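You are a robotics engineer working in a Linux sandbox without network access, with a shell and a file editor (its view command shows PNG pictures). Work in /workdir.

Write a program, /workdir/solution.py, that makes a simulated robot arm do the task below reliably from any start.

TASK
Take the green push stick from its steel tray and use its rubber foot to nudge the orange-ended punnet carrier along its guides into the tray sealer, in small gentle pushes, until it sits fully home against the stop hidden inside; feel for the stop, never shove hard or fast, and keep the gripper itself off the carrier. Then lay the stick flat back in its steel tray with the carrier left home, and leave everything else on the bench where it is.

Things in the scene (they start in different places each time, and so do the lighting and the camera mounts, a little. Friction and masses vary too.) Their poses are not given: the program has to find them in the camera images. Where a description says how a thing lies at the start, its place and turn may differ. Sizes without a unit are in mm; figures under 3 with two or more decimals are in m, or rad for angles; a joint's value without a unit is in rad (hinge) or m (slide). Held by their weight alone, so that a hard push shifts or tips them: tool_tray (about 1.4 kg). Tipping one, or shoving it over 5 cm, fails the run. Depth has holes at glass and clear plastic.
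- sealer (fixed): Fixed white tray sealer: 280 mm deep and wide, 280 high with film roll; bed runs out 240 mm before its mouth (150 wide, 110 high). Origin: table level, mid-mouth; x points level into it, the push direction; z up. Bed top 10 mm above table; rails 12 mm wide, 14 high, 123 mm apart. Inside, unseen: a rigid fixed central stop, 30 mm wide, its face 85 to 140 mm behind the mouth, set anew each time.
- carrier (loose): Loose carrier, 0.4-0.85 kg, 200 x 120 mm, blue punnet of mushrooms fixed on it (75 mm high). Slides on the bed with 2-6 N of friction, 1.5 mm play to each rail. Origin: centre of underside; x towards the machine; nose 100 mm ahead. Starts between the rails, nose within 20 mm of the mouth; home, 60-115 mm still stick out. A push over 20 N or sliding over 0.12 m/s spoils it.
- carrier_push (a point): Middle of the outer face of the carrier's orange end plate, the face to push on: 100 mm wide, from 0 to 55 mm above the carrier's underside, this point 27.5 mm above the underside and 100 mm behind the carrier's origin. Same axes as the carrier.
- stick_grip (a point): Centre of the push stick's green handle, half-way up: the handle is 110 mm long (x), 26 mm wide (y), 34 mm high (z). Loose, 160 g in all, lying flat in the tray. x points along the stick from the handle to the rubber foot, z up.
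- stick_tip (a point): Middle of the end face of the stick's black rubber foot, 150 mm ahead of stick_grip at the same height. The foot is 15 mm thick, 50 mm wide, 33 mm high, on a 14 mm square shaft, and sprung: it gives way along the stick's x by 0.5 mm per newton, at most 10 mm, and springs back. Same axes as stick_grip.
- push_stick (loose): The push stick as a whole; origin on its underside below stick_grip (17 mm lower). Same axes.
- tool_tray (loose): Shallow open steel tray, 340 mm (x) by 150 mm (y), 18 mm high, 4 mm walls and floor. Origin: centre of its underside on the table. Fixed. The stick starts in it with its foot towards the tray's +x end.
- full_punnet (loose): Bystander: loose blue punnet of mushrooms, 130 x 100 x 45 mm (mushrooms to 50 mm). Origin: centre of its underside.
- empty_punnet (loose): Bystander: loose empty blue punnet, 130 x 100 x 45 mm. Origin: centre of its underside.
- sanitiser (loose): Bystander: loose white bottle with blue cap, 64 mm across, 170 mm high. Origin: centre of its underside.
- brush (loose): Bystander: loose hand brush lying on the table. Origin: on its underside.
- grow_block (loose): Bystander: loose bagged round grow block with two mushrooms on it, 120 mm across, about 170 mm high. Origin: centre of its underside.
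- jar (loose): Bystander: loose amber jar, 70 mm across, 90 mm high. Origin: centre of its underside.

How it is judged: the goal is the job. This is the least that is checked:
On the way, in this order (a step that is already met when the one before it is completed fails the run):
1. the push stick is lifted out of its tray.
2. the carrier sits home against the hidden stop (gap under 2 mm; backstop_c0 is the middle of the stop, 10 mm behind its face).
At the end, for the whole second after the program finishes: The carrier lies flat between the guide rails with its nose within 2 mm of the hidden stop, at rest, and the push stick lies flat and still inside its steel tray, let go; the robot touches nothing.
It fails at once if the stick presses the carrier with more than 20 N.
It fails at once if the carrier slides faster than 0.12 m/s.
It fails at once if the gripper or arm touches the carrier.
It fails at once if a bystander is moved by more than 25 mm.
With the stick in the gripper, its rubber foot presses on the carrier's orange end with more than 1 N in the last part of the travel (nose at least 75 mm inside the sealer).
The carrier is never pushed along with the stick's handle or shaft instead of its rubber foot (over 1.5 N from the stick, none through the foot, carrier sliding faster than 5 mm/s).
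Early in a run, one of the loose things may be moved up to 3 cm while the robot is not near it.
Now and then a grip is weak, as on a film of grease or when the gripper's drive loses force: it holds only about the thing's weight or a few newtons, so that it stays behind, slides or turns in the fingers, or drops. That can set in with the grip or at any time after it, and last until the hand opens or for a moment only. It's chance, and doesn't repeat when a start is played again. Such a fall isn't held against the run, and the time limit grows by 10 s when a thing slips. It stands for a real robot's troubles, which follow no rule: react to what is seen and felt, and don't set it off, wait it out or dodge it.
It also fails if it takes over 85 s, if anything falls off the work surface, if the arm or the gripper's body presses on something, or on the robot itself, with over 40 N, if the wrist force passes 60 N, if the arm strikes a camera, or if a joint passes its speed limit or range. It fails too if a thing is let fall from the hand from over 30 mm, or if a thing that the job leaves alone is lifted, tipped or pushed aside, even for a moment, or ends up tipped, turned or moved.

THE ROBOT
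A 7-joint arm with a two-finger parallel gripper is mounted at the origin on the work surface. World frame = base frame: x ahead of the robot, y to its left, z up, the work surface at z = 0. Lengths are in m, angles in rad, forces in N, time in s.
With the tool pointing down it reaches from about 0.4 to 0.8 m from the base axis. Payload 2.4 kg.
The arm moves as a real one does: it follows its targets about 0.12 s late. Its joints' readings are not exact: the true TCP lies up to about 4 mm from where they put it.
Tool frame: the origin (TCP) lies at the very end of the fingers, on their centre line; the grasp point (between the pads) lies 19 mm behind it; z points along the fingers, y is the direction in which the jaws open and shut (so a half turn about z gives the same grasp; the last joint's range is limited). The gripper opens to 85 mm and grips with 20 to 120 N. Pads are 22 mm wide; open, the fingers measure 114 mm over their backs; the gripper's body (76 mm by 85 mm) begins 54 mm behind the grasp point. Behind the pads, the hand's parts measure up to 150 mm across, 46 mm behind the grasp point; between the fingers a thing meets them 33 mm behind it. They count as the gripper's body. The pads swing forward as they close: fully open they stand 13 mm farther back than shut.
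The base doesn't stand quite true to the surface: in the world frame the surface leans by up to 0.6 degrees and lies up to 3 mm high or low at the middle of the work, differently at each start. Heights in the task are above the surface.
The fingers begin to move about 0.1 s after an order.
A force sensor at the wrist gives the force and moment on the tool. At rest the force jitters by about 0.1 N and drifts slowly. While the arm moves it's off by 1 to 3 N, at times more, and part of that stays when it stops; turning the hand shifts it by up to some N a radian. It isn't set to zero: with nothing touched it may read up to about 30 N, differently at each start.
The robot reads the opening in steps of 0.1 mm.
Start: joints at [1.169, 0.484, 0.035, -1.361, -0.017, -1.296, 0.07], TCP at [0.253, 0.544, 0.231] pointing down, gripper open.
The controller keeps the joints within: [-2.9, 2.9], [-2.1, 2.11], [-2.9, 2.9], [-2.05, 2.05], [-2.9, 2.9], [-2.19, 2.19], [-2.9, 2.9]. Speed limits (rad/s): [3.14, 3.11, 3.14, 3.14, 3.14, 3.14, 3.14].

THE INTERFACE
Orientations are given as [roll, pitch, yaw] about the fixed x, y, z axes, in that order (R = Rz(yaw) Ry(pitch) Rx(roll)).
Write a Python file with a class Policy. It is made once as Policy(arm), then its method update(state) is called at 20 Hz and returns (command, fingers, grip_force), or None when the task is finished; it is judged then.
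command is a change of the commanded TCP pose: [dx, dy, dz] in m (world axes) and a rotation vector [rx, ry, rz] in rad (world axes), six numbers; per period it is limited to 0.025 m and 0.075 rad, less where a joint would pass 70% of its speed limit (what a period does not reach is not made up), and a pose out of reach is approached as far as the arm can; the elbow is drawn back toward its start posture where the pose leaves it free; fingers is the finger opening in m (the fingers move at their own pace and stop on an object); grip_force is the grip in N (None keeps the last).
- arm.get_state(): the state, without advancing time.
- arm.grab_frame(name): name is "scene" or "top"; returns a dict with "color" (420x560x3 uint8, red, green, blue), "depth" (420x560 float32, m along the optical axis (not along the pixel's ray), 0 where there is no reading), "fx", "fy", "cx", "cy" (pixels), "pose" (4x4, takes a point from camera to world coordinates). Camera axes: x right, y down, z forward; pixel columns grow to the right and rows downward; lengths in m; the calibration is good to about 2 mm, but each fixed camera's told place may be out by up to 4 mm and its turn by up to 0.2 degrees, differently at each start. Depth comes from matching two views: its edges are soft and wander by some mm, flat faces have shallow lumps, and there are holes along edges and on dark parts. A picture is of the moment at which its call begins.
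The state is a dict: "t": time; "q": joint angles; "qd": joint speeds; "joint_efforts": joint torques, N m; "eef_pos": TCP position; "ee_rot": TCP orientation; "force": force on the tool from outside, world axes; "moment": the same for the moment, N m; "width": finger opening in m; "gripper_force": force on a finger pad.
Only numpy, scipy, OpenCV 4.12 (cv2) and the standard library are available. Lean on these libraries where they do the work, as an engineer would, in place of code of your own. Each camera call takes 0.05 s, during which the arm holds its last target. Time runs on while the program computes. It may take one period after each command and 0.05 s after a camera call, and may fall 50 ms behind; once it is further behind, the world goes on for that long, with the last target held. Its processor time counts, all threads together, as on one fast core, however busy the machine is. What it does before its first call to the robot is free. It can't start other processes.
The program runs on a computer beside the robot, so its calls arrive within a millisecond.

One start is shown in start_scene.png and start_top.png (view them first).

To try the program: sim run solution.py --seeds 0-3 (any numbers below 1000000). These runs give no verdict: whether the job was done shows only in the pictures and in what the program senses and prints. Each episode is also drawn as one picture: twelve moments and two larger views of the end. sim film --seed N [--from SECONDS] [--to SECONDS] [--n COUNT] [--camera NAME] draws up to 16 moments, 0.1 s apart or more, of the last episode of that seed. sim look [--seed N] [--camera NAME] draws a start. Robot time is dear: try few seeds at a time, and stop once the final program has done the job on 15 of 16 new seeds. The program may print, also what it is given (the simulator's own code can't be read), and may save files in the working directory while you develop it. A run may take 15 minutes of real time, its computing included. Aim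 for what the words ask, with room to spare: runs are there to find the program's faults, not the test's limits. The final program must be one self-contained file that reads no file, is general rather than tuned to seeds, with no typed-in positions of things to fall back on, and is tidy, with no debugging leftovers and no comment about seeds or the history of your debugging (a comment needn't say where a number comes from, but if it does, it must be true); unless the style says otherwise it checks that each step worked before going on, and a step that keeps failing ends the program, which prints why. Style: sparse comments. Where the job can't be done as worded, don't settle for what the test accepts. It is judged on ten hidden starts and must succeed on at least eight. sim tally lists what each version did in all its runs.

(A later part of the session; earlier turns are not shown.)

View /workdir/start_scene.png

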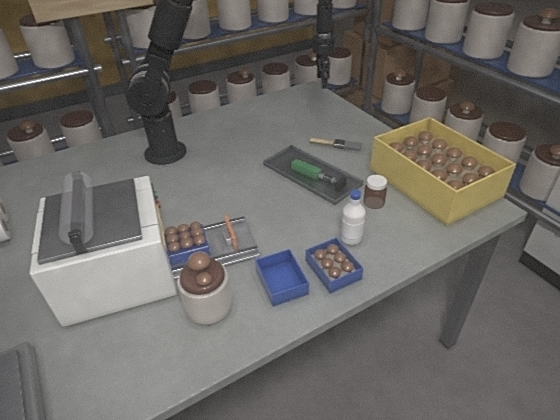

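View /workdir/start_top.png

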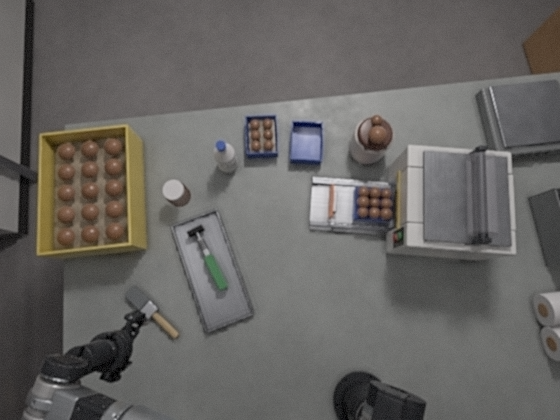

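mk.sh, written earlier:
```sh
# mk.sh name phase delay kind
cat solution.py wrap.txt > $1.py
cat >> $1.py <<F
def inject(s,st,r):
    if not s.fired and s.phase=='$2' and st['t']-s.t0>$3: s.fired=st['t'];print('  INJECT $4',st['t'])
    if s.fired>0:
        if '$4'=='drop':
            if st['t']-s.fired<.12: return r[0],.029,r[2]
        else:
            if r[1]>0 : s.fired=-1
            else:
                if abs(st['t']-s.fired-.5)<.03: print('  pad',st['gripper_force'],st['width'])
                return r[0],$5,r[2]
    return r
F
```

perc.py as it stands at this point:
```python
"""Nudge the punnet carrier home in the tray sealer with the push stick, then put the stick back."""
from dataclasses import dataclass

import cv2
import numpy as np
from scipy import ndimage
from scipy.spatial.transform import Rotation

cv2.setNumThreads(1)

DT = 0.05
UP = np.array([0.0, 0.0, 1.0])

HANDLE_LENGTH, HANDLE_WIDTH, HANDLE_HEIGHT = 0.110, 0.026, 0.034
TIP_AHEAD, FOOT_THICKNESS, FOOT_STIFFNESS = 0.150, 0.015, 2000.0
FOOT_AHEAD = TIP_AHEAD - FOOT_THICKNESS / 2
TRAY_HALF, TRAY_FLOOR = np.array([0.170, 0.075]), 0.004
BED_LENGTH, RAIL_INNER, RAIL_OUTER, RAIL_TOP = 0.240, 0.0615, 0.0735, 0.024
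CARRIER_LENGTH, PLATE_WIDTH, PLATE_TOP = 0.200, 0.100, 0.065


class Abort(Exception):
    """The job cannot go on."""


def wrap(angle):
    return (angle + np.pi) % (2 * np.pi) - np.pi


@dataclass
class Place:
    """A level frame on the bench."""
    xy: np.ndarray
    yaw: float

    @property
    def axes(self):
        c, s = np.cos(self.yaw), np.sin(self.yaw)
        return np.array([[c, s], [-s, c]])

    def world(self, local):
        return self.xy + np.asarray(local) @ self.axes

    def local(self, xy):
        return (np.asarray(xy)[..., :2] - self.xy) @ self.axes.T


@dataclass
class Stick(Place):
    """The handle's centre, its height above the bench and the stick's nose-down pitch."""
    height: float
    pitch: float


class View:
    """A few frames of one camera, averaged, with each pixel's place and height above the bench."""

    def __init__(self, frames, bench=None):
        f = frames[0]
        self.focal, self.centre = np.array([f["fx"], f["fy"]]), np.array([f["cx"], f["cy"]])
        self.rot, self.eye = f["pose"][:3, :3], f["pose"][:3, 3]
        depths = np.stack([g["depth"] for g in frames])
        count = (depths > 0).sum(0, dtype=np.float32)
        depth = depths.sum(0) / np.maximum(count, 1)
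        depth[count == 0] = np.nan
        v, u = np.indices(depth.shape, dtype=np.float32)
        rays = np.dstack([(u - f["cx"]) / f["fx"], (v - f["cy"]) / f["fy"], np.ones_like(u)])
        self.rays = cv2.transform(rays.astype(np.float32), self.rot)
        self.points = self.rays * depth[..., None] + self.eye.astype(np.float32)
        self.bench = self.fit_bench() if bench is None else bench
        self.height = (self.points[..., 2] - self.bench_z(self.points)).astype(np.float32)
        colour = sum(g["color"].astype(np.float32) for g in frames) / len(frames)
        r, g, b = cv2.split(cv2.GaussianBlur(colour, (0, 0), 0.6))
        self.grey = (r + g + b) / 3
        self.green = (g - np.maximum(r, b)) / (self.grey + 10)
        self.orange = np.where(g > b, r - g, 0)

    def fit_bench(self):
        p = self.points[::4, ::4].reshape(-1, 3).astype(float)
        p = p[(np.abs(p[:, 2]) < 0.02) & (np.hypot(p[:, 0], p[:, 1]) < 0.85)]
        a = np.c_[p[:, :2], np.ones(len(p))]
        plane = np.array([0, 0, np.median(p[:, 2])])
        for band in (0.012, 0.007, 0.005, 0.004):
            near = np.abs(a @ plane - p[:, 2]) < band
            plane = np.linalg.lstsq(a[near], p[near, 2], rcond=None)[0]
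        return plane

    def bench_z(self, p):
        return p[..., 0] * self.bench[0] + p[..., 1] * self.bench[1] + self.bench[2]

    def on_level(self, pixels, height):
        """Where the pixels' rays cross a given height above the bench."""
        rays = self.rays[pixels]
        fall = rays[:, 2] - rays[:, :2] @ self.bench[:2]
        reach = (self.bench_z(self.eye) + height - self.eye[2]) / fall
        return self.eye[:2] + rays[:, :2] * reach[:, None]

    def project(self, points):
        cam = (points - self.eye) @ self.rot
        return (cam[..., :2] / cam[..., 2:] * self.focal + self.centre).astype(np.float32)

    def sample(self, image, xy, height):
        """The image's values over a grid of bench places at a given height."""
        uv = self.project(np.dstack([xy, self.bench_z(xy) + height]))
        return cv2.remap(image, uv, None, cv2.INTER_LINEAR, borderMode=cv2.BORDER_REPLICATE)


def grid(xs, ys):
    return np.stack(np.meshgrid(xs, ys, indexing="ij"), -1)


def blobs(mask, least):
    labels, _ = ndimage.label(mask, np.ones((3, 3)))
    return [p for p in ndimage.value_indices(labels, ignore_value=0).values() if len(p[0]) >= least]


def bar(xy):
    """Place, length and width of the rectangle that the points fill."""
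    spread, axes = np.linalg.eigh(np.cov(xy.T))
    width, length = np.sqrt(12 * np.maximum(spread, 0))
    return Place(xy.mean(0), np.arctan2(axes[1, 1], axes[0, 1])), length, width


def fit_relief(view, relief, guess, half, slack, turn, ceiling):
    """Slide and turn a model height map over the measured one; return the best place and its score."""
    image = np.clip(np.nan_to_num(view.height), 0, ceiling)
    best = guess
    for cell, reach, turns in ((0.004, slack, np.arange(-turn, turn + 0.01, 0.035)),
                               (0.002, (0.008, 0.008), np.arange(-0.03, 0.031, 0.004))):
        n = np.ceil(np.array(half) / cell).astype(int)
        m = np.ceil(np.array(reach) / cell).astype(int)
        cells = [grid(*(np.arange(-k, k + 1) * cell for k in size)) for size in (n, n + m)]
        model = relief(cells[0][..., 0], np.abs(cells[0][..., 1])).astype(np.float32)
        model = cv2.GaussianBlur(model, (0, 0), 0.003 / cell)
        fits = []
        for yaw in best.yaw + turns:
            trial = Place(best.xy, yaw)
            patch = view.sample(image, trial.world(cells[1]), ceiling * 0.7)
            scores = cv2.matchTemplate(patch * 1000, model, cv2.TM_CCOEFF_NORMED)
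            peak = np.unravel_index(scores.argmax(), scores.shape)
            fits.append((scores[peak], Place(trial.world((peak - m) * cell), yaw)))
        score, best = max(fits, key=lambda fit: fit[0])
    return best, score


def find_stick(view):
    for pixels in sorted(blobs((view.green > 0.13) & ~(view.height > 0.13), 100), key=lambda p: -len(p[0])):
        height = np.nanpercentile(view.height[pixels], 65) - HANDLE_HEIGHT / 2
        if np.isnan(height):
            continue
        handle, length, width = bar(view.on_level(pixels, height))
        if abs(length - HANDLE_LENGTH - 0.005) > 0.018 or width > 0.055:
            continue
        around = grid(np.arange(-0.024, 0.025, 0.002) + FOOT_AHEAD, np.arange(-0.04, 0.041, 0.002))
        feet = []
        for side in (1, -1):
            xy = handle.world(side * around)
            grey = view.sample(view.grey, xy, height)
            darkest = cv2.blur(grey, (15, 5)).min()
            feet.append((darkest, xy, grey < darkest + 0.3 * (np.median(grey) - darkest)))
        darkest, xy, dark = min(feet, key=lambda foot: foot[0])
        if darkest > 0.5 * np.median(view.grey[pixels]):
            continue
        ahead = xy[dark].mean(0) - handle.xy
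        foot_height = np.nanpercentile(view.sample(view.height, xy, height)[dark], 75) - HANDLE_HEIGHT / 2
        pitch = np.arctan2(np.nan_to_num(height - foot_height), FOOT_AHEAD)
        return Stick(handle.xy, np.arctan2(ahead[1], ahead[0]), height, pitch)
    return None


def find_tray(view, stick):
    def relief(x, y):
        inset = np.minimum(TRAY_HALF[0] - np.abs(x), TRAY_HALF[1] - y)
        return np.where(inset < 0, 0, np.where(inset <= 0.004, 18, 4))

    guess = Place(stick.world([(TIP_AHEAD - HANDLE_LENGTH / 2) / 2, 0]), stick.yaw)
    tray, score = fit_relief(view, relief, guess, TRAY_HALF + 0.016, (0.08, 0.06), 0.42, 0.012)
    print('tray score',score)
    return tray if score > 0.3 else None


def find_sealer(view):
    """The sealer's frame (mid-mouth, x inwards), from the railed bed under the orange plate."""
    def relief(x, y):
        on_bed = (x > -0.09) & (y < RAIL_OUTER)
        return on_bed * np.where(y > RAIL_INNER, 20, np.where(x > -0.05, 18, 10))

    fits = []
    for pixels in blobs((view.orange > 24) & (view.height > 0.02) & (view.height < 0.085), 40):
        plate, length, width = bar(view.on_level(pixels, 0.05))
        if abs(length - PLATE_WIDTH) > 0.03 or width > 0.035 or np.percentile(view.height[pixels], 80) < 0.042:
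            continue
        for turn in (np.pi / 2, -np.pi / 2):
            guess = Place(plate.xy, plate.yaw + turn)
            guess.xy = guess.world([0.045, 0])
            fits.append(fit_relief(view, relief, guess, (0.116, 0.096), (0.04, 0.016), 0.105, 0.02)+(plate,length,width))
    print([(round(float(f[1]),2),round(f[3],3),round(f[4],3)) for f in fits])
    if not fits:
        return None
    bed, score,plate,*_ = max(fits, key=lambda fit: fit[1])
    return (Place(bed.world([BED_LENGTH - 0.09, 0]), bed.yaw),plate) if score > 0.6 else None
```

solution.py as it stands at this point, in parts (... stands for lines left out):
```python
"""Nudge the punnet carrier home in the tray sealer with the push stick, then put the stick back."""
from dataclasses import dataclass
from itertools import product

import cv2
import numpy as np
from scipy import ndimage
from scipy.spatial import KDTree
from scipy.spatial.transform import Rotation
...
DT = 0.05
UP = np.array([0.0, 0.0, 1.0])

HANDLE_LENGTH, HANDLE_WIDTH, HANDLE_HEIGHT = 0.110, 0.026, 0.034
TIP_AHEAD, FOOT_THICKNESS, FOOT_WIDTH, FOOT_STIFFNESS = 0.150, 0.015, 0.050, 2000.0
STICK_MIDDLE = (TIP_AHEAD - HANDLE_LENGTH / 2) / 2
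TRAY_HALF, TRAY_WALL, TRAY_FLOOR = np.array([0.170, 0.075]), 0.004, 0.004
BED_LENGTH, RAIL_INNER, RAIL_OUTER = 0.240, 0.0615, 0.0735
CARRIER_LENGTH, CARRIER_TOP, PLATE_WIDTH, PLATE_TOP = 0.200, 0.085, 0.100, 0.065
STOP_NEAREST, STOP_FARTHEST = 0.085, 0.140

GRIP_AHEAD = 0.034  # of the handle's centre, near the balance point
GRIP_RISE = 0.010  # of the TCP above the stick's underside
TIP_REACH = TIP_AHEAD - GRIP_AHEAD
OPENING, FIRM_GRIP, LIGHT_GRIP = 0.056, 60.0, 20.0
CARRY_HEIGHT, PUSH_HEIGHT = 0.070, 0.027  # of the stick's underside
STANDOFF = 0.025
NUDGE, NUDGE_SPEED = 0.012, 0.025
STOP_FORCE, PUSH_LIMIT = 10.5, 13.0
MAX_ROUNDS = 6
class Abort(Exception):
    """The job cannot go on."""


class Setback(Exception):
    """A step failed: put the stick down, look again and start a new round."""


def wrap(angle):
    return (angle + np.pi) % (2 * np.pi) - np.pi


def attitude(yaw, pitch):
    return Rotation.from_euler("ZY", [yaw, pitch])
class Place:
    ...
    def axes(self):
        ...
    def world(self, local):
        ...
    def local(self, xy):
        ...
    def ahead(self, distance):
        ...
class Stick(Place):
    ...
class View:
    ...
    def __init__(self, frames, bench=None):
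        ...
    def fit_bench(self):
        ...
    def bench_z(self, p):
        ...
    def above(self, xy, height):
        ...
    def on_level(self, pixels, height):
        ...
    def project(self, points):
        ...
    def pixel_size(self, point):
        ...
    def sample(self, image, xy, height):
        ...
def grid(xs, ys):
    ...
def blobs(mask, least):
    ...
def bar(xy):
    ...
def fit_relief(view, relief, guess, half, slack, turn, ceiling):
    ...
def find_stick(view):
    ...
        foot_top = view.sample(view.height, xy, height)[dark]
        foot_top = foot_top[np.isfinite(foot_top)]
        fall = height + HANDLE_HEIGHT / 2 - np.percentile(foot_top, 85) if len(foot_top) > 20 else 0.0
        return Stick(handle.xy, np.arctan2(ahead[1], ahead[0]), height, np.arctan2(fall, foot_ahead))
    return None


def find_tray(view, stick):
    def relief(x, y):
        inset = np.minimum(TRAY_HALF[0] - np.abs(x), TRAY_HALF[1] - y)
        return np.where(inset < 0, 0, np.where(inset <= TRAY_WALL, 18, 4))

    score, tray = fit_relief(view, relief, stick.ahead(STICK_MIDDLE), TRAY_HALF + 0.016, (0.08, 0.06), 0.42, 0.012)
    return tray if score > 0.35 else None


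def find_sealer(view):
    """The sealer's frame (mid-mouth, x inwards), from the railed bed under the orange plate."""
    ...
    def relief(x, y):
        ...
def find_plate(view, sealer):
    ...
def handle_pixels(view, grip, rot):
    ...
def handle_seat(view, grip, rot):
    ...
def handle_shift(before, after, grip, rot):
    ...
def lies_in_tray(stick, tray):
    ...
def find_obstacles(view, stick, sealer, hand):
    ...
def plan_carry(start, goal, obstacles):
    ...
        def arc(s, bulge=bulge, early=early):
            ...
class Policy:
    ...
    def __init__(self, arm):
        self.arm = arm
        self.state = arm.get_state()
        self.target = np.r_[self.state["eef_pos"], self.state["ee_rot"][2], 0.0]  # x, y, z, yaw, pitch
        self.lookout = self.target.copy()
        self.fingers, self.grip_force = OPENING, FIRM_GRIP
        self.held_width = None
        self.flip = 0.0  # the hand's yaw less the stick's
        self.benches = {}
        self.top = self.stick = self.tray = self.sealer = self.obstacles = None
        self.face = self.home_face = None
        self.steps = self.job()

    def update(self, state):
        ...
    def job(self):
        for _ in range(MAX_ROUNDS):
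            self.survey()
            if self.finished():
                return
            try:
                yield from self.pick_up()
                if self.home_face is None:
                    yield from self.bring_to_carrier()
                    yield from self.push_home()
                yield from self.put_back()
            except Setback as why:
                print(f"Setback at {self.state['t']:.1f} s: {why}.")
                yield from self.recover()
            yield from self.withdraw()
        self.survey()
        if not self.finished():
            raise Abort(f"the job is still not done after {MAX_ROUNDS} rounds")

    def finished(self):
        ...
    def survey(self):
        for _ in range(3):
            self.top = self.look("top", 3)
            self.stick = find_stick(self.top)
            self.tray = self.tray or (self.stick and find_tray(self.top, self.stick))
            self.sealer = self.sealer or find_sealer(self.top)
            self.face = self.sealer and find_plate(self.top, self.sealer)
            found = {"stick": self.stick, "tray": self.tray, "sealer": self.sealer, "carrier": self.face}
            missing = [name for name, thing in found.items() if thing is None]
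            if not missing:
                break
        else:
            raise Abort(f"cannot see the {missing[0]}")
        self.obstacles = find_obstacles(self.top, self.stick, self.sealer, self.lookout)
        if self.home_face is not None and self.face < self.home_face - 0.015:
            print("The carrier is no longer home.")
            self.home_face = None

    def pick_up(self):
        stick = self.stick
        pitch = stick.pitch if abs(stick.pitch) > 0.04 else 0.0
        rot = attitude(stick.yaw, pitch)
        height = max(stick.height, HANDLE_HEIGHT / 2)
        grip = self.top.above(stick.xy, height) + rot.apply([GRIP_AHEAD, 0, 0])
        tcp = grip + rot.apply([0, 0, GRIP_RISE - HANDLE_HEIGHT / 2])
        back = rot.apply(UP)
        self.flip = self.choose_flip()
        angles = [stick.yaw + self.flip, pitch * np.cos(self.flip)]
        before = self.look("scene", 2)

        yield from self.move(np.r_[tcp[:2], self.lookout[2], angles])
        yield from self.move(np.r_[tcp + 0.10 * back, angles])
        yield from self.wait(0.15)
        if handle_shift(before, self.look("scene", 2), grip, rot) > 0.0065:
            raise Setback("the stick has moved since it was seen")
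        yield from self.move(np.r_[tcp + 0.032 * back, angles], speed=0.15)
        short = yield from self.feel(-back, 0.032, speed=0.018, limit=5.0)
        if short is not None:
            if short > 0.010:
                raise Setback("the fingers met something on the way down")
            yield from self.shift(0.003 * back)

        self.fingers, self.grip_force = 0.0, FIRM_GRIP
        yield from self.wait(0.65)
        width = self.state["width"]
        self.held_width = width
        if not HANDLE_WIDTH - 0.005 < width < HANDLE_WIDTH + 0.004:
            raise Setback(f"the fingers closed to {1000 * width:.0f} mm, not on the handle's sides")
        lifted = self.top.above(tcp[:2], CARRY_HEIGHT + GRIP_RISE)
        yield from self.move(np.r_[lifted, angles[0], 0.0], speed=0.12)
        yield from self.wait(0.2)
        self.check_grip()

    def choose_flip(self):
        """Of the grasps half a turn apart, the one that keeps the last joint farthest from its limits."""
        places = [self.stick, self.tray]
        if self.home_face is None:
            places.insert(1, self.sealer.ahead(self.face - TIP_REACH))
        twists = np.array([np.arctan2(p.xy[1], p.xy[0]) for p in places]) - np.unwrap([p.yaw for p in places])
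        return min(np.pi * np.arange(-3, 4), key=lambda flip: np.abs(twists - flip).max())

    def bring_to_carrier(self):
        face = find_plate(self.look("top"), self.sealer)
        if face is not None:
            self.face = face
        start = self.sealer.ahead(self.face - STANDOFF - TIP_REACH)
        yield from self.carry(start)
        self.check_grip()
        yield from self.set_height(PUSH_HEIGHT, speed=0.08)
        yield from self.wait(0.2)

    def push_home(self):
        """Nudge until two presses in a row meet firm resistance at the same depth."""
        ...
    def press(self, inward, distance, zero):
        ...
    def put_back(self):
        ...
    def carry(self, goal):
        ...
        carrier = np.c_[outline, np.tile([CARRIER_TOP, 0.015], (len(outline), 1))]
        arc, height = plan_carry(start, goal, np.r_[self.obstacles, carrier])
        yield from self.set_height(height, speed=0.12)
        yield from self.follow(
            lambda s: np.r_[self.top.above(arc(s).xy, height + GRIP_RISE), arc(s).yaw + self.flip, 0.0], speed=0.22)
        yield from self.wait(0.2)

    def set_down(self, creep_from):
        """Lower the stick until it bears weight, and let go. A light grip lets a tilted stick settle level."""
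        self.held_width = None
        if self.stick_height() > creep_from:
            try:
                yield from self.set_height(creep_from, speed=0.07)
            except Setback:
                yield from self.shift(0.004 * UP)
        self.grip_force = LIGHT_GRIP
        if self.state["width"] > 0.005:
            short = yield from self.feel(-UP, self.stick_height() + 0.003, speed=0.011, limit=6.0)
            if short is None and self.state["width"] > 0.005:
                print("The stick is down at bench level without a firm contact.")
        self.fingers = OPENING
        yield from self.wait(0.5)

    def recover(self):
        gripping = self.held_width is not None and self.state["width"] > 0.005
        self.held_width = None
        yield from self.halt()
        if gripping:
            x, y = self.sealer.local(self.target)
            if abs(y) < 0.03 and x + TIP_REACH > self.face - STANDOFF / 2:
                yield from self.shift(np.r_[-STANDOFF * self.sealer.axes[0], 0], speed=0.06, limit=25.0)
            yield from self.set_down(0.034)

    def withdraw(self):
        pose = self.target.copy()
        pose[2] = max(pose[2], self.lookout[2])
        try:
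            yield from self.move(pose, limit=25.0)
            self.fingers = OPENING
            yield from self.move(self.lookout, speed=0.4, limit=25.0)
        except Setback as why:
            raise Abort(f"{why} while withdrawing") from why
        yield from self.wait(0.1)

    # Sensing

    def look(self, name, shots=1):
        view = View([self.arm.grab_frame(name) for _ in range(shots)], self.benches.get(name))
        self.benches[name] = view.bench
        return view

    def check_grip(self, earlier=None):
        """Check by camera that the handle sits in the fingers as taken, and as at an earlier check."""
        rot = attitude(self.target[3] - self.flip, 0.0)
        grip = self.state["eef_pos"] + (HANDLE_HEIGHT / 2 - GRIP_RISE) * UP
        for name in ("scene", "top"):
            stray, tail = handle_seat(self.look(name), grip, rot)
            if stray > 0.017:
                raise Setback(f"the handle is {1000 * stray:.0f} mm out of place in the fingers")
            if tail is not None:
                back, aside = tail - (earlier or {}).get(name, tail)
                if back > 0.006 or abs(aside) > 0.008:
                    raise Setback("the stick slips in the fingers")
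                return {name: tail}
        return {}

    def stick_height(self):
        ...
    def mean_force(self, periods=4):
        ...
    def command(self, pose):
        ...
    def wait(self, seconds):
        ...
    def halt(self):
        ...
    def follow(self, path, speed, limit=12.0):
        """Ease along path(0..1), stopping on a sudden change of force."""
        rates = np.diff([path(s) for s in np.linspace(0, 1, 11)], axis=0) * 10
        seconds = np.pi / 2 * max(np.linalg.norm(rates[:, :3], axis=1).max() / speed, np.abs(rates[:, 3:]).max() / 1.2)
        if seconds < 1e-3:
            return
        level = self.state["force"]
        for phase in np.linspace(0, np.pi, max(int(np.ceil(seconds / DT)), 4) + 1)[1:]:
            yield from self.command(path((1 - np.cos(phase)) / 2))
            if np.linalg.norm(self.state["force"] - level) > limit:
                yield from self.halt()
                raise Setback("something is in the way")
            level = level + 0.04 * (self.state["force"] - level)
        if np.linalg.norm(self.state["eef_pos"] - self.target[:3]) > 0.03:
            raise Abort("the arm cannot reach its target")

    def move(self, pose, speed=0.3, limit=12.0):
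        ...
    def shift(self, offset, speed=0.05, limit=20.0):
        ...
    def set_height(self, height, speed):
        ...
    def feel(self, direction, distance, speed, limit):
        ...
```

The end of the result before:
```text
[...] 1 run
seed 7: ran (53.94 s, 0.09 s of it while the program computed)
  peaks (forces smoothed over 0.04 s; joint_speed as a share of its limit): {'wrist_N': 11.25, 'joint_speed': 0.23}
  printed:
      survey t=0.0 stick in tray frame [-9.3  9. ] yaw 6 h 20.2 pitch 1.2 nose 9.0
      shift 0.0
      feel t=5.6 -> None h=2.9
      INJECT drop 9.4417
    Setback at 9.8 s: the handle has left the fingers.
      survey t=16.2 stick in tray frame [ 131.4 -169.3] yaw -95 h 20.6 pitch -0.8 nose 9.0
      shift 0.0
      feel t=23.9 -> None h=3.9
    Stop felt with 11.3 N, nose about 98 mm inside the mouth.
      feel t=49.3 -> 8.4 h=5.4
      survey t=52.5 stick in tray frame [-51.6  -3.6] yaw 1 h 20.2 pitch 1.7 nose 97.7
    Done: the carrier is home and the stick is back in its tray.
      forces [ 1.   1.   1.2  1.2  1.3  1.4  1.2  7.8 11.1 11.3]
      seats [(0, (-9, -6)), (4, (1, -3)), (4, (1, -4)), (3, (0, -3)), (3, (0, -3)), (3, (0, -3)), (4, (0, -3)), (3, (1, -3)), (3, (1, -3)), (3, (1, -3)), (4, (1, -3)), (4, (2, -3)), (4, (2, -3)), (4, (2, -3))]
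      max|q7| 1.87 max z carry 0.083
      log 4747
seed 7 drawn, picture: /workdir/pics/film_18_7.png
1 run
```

```bash
cd /workdir; sim film --seed 4 --from 20.6 --to 23 --n 8 --camera scene; python3 - <<'E'
import pickle,numpy as np,cv2
np.set_printoptions(precision=1,suppress=True)
log,se,fr=pickle.load(open('data/r5474.pkl','rb'))
f0=log[0]['force']
for l in log:
    if 20.9<l['t']<22.5 or 33.4<l['t']<34.7: print(round(l['t'],2),round(l['width']*1e3,1),round(l['gripper_force'],1),l['force']-f0,round(l['eef_pos'][2]*1e3,1))
cv2.imwrite('pics/a.png',np.hstack([cv2.resize(f[0][170:330,190:350],None,fx=4,fy=4) for f in fr[1:3]]))
E
```

View /workdir/pics/a.png

```text
picture: /workdir/pics/part_1_4.png
20.93 56.0 0.0 [-0.7  0.1 -0.1] 27.3
20.98 56.0 0.0 [-0.1  0.1 -0.1] 26.4
21.03 56.0 0.0 [-0.8  0.5 -0. ] 25.7
21.08 56.0 0.0 [-0.4  0.4 -0.1] 25.4
21.13 56.0 0.0 [-0.5  0.4  0.2] 25.3
21.18 50.2 0.0 [-0.4  0.4 -0. ] 25.3
21.23 42.8 0.0 [-0.4  0.3  0.1] 25.2
21.28 35.2 0.0 [-0.4  0.4  0. ] 25.2
21.33 27.7 0.1 [-0.4 -0.   0.2] 25.2
21.38 25.1 60.9 [-0.2  0.2  6.6] 25.3
21.43 25.1 60.9 [-0.5 -0.1  6.3] 25.3
21.48 25.1 61.0 [-1.   0.2  6.6] 25.3
21.53 25.1 59.8 [ 0.  -0.2  3.3] 25.2
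21.58 25.1 60.5 [-0.6 -0.1  4.3] 25.2
21.63 25.8 13.1 [ 0.1 -0.1  1.3] 25.1
21.68 26.0 4.9 [0.1 0.2 0.6] 25.0
21.73 26.0 4.1 [-0.   0.   0.2] 24.8
21.78 26.0 3.9 [-0.1  0.5  0.3] 24.8
21.83 26.0 3.9 [-0.2  0.4 -0.8] 25.0
21.88 26.0 3.7 [-0.5 -0.2 -1. ] 26.0
21.93 26.0 3.4 [-0.6  0.1  0.5] 28.3
21.98 26.0 3.1 [-0.7  0.8  0.7] 32.1
22.03 26.0 2.7 [ 0.8  2.3 -0.3] 36.7
22.08 26.0 2.7 [-0.3  1.   0.3] 41.7
22.13 25.8 3.7 [-0.4  0.9 -0.9] 47.0
22.18 25.4 3.2 [ 0.8  1.4 -1.1] 52.6
22.23 17.5 0.0 [ 0.8  1.3 -1.4] 58.2
22.28 9.6 0.0 [ 0.5 -0.4 -0.3] 63.6
22.33 1.6 0.0 [1.5 0.4 1.2] 65.8
22.38 0.0 0.0 [ 1.8  0.1 -0.3] 63.8
22.43 0.0 0.0 [ 0.4  1.7 -1. ] 61.1
22.48 0.0 0.0 [-0.1  0.8 -0.3] 59.4
33.43 56.0 0.0 [ 0.3  0.1 -0.3] 26.5
33.48 56.0 0.0 [-0.5  0.6 -0.4] 25.8
33.53 56.0 0.0 [-0.1  0.5 -0.3] 25.4
33.58 56.0 0.0 [-0.1  0.2 -0.1] 25.3
33.63 50.2 0.0 [-0.1  0.2 -0.2] 25.3
33.68 42.8 0.0 [ 0.1  0.2 -0.1] 25.3
33.73 35.2 0.0 [ 0.   0.1 -0.1] 25.2
33.78 27.7 0.1 [ 0.2 -0.1  0.2] 25.2
33.83 25.1 60.7 [0.1 0.3 6.2] 25.3
33.88 25.1 60.7 [-0.  -0.1  6.1] 25.3
33.93 25.1 60.8 [-0.6 -0.   6.5] 25.3
33.98 25.1 60.8 [-1.  -0.3  6.9] 25.3
34.03 25.1 60.9 [-1.4 -0.1  7.2] 25.3
34.08 25.1 61.0 [-1.7 -0.4  7.6] 25.2
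34.13 25.1 60.9 [-2.  -0.4  6.7] 25.3
34.18 25.1 60.9 [-1.8 -0.4  6.7] 25.3
34.23 25.1 60.8 [-1.1  0.2  5. ] 25.3
34.28 25.1 60.2 [ 0.5 -0.2  0.6] 25.4
34.33 25.1 59.9 [-0.3 -0.7 -2.8] 25.9
34.38 25.1 59.9 [-1.1 -0.4 -2.4] 27.8
34.43 25.1 59.9 [-1.1 -0.4 -3.9] 31.3
34.48 25.1 59.9 [-0.4 -1.2 -2.3] 35.8
34.53 25.1 59.9 [-0.8 -0.5 -1.6] 40.9
34.58 25.1 60.0 [ 1.  -0.5 -0.6] 46.3
34.63 25.1 60.0 [ 0.8 -0.5 -0.5] 51.9
34.68 25.1 60.0 [ 0.8  0.5 -1.9] 57.5
```

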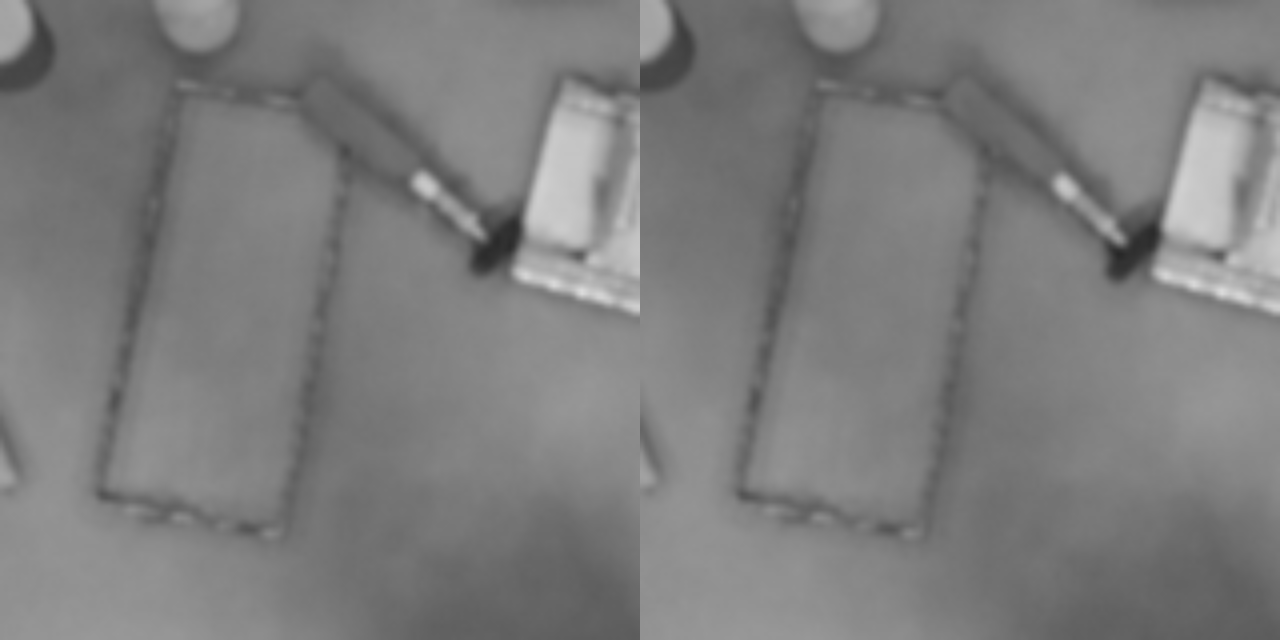

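```bash
cd /workdir; python3 - <<'E'
s=open('solution.py').read()
def rep(a,b,n=1):
    global s
    assert s.count(a)>=1,a
    s=s.replace(a,b)
rep('from dataclasses import dataclass\n','from contextlib import suppress\nfrom dataclasses import dataclass\n')
rep('''def wrap(angle):''','''class Blocked(Setback):
    """A move met an unexpected force."""


def wrap(angle):''')
rep('raise Setback("something is in the way")','raise Blocked("something is in the way")')
a=s.index('    def set_down');b=s.index('    def withdraw')
s=s[:a]+'''    def set_down(self, creep_from):
        """Lower the stick until it bears weight, and let go. A light grip lets a tilted stick settle level."""
        if self.stick_height() > creep_from:
            with suppress(Blocked):
                yield from self.set_height(creep_from, speed=0.06)
        self.grip_force = LIGHT_GRIP
        yield from self.feel(-UP, self.stick_height() + 0.003, speed=0.011, limit=6.0)
        self.held_width, self.fingers = None, OPENING
        yield from self.wait(0.5)
        if self.state["width"] < OPENING - 0.01:
            raise Abort("the fingers do not open")

    def recover(self):
        """Set the stick down where it is, clear of the carrier, if the fingers still have any of it."""
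        while self.held_width is not None:
            self.held_width = None
            yield from self.wait(0.3)
            if self.state["width"] < 0.005:
                return
            self.held_width = self.state["width"]
            with suppress(Setback):
                x, y = self.sealer.local(self.target)
                if abs(y) < 0.03 and x + TIP_REACH > self.face - STANDOFF / 2:
                    with suppress(Blocked):
                        yield from self.shift(np.r_[-STANDOFF * self.sealer.axes[0], 0], speed=0.06)
                yield from self.set_down(0.034)

'''+s[b:]
rep('''        except Setback as why:
            raise Abort(f"{why} while''','''        except Blocked as why:
            raise Abort(f"{why} while''')
rep('def find_tray(view, stick):','def find_tray(view, guess):')
rep('fit_relief(view, relief, stick.ahead(STICK_MIDDLE), TRAY_HALF','fit_relief(view, relief, guess, TRAY_HALF')
rep('''            self.top = self.look("top", 3)
''','''            self.scene, self.top = self.look("scene", 2), self.look("top", 3)
''')
rep('''            self.tray = self.tray or (self.stick and find_tray(self.top, self.stick))
''','''            if self.stick is not None:
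                self.tray = find_tray(self.top, self.tray or self.stick.ahead(STICK_MIDDLE)) or self.tray
''')
rep('self.top = self.stick = self.tray','self.scene = self.top = self.stick = self.tray')
rep('''        before = self.look("scene", 2)
''','')
rep('handle_shift(before, self.look','handle_shift(self.scene, self.look')
a=s.index('    def bring_to_carrier');b=s.index('        self.check_grip()\n        yield from self.set_height(PUSH')
s=s[:a]+'''    def bring_to_carrier(self):
        self.follow_plate()
        for _ in range(2):
            yield from self.carry(self.sealer.ahead(self.face - STANDOFF - TIP_REACH))
            if not self.follow_plate():
                break
'''+s[b:]
rep('''    def check_grip(''','''    def follow_plate(self):
        """Update the push face's place if it is in sight and has moved; say whether it has."""
        face = find_plate(self.look("top"), self.sealer)
        moved = face is not None and 0.006 < abs(face - self.face) < 0.04
        if moved:
            self.face = face
        return moved

    def check_grip(''')
rep('yield from self.set_height(PUSH_HEIGHT, speed=0.08)','yield from self.set_height(PUSH_HEIGHT, speed=0.06)')
rep(', PLATE_WIDTH, PLATE_TOP = 0.200, 0.085, 0.100, 0.065',', PLATE_WIDTH = 0.200, 0.085, 0.100')
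open('solution.py','w').write(s)
E
sh mk.sh fb push 6 loose 0.02602; sh mk.sh fe bring 0.6 loose 0.02604; sh mk.sh ff back 4.3 drop 0;  sh mk.sh fg push 5 drop 0
sim run fb.py --seeds 8; sim run fe.py --seeds 9; sim run ff.py --seeds 10;  sim run fg.py --seeds 11
```

```text
seed 8: ran (67.22 s, 0.07 s of it while the program computed)
  peaks (forces smoothed over 0.04 s; joint_speed as a share of its limit): {'wrist_N': 13.73, 'joint_speed': 0.24}
  printed:
      survey t=0.0 stick in tray frame [-47.5   1.7] yaw 3 h 20.1 pitch 0.7 nose -13.0
      shift 3.3
      feel t=5.8 -> None h=3.2
      INJECT loose 17.2667
      pad 0.0 0.025955
    Setback at 18.9 s: the handle is 20 mm out of place in the fingers.
      feel t=21.0 -> 26.3 h=23.3
      survey t=26.0 stick in tray frame [  67.4 -194.8] yaw -79 h 19.0 pitch -3.3 nose 34.1
      shift 3.0
      feel t=33.4 -> None h=4.0
    Stop felt with 10.8 N, nose about 137 mm inside the mouth.
      feel t=62.3 -> 6.3 h=3.3
      survey t=65.7 stick in tray frame [-49.4  -3.1] yaw 1 h 20.4 pitch 1.1 nose 134.9
    Done: the carrier is home and the stick is back in its tray.
      forces [ 1.2  1.4  1.2  1.5 -0.2  1.1  1.7  1.6  1.8  1.4  1.4  1.3  1.5  7.3
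     10.4 10.8]
      seats [(5, (-15, -13)), (3, (-8, 4)), (3, (-8, 4)), (3, (-8, 4)), (4, (-9, 5)), (2, (-8, 4)), (4, (-8, 5)), (20, (-3, 22)), (2, (-5, 4)), (2, (-6, 4)), (3, (-6, 4)), (3, (-5, 3)), (3, (-6, 4)), (3, (-5, 3)), (3, (-5, 4)), (3, (-4, 3)), (3, (-4, 3)), (2, (-4, 3)), (2, (-4, 3)), (3, (-4, 3)), (3, (-3, 3)), (3, (-3, 3))]
      max|q7| 1.66 max z carry 0.123
      log 5710
seed 8 drawn, picture: /workdir/pics/film_19_8.png
1 run
seed 9: stopped at 85.00 s: out of time (85.0 s, 0.12 s of it while the program computed)
  peaks (forces smoothed over 0.04 s; joint_speed as a share of its limit): {'wrist_N': 14.69, 'joint_speed': 0.44}
  printed:
      survey t=0.0 stick in tray frame [-43.5  12.1] yaw -0 h 19.8 pitch 0.6 nose -17.0
      shift 0.0
      feel t=5.5 -> None h=2.6
      INJECT loose 7.825
      pad 10.394342690706253 0.0261
    Setback at 30.4 s: the stick slips in the fingers.
      feel t=34.0 -> 8.5 h=5.5
      survey t=38.4 stick in tray frame [-150.   387.5] yaw 86 h 26.6 pitch -1.3 nose 125.9
      shift 0.0
      feel t=45.9 -> None h=9.5
    Setback at 46.9 s: something is in the way.
      feel t=48.7 -> 12.4 h=9.4
      survey t=52.9 stick in tray frame [-156.2  363.2] yaw 85 h 27.2 pitch 1.5 nose 125.9
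      shift 0.0
      feel t=60.3 -> None h=10.1
    Setback at 61.4 s: something is in the way.
      feel t=62.3 -> 13.1 h=10.2
      survey t=66.6 stick in tray frame [-164.5  361.3] yaw 84 h 27.7 pitch 1.2 nose 125.8
      shift 0.0
      feel t=74.0 -> None h=10.6
    Setback at 75.0 s: something is in the way.
      feel t=76.0 -> 13.6 h=10.6
      survey t=80.3 stick in tray frame [-170.   364.6] yaw 83 h 27.3 pitch 1.1 nose 125.7
      shift 0.0
seed 9 drawn, picture: /workdir/pics/film_20_9.png
1 run
seed 10: ran (38.23 s, 0.13 s of it while the program computed)
  peaks (forces smoothed over 0.04 s; joint_speed as a share of its limit): {'wrist_N': 11.6, 'joint_speed': 0.24}
  printed:
      survey t=0.0 stick in tray frame [-75.1 -18.2] yaw 8 h 21.5 pitch 1.7 nose -1.0
      shift 3.4
      feel t=5.6 -> None h=4.6
    Stop felt with 11.2 N, nose about 109 mm inside the mouth.
      INJECT drop 33.4333
    Setback at 33.6 s: the handle has left the fingers.
    Stopped: cannot see the stick.
      forces [ 1.   1.3  1.2  1.1  1.3  1.1  1.2  1.2  1.4 11.5 11.2]
      seats [(-11, (-15, 3)), (-7, (-11, -7)), (-7, (-12, -6)), (-6, (-10, -6)), (-6, (-9, -6)), (-6, (-11, -6)), (-6, (-9, -6)), (-5, (-9, -6)), (-5, (-8, -6)), (-5, (-8, -6)), (-5, (-8, -5)), (-5, (-7, -4)), (-5, (-6, -5)), (-5, (-7, -4))]
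      max|q7| 1.82 max z carry 0.09
      log 5090
seed 10 drawn, picture: /workdir/pics/film_21_10.png
1 run
seed 11: stopped at 65.03 s: the program stopped with an error, or used up its computing time (65.03 s, 0.18 s of it while the program computed)
  peaks (forces smoothed over 0.04 s; joint_speed as a share of its limit): {'wrist_N': 15.61, 'joint_speed': 0.22}
  printed:
    Traceback (most recent call last):
      File "/workdir/fg.py", line 674, in update
        print('  forces',np.array(s.forces));print('  seats',SEATS);print('  max|q7|',max(abs(l['q'][6]) for l in s.log).round(2),'max z carry',max(l['eef_pos'][2] for l in s.log if l['phase'] in('bring','back')).round(3))
                                                                                                                                                ~~~^^^^^^^^^^^^^^^^^^^^^^^^^^^^^^^^^^^^^^^^^^^^^^^^^^^^^^^^^^^^^^^^^
    ValueError: max() iterable argument is empty
      survey t=0.0 stick in tray frame [-25.5  -0.2] yaw 1 h 20.3 pitch 1.2 nose 11.1
      shift 0.0
      feel t=5.9 -> None h=3.3
    Setback at 6.9 s: something is in the way.
      feel t=7.9 -> 6.6 h=3.6
      survey t=10.9 stick in tray frame [-24.9  -0.9] yaw 1 h 19.7 pitch 1.3 nose 11.1
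      shift 0.0
      feel t=16.6 -> None h=2.6
    Setback at 17.7 s: something is in the way.
      feel t=18.8 -> 4.6 h=1.6
      survey t=21.8 stick in tray frame [-24.   -1.4] yaw 1 h 20.0 pitch 1.5 nose 10.7
      shift 0.0
      feel t=27.5 -> None h=3.0
    Setback at 28.6 s: something is in the way.
      feel t=29.6 -> 6.5 h=3.5
      survey t=32.6 stick in tray frame [-23.3  -1.7] yaw 1 h 20.0 pitch 0.7 nose 10.9
      shift 0.0
      feel t=38.3 -> None h=3.0
    Setback at 39.3 s: something is in the way.
      feel t=40.3 -> 6.5 h=3.5
      survey t=43.3 stick in tray frame [-22.3  -1.9] yaw 1 h 20.3 pitch 1.2 nose 11.0
      shift 0.0
      feel t=49.0 -> None h=3.3
    Setback at 50.0 s: something is in the way.
      feel t=51.0 -> 6.6 h=3.6
      survey t=54.0 stick in tray frame [-22.1  -2.1] yaw 1 h 20.7 pitch 1.4 nose 10.8
      shift 0.0
      feel t=59.7 -> None h=3.6
    Setback at 60.8 s: something is in the way.
      feel t=61.8 -> 7.1 h=4.1
      survey t=64.8 stick in tray frame [-21.4  -2.3] yaw 1 h 20.4 pitch 0.9 nose 10.9
    Stopped: the job is still not done after 6 rounds.
      forces []
      seats []
seed 11 drawn, picture: /workdir/pics/film_22_11.png
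1 run
```

View /workdir/pics/film_21_10.png

View /workdir/pics/film_20_9.png

```bash
cd /workdir; python3 - <<'E'
import pickle,numpy as np,cv2
log,se,fr=pickle.load(open('data/r5090.pkl','rb'))
cv2.imwrite('pics/a.png',np.vstack([np.hstack([cv2.resize(cv2.cvtColor(f[0][170:360,150:340],cv2.COLOR_GRAY2BGR),None,fx=3,fy=3),cv2.resize(cv2.applyColorMap(np.clip(np.nan_to_num(f[1][170:360,150:340].astype(float))/.07*255,0,255).astype(np.uint8),cv2.COLORMAP_TURBO),None,fx=3,fy=3)]) for f in fr]))
E
```

View /workdir/pics/a.png

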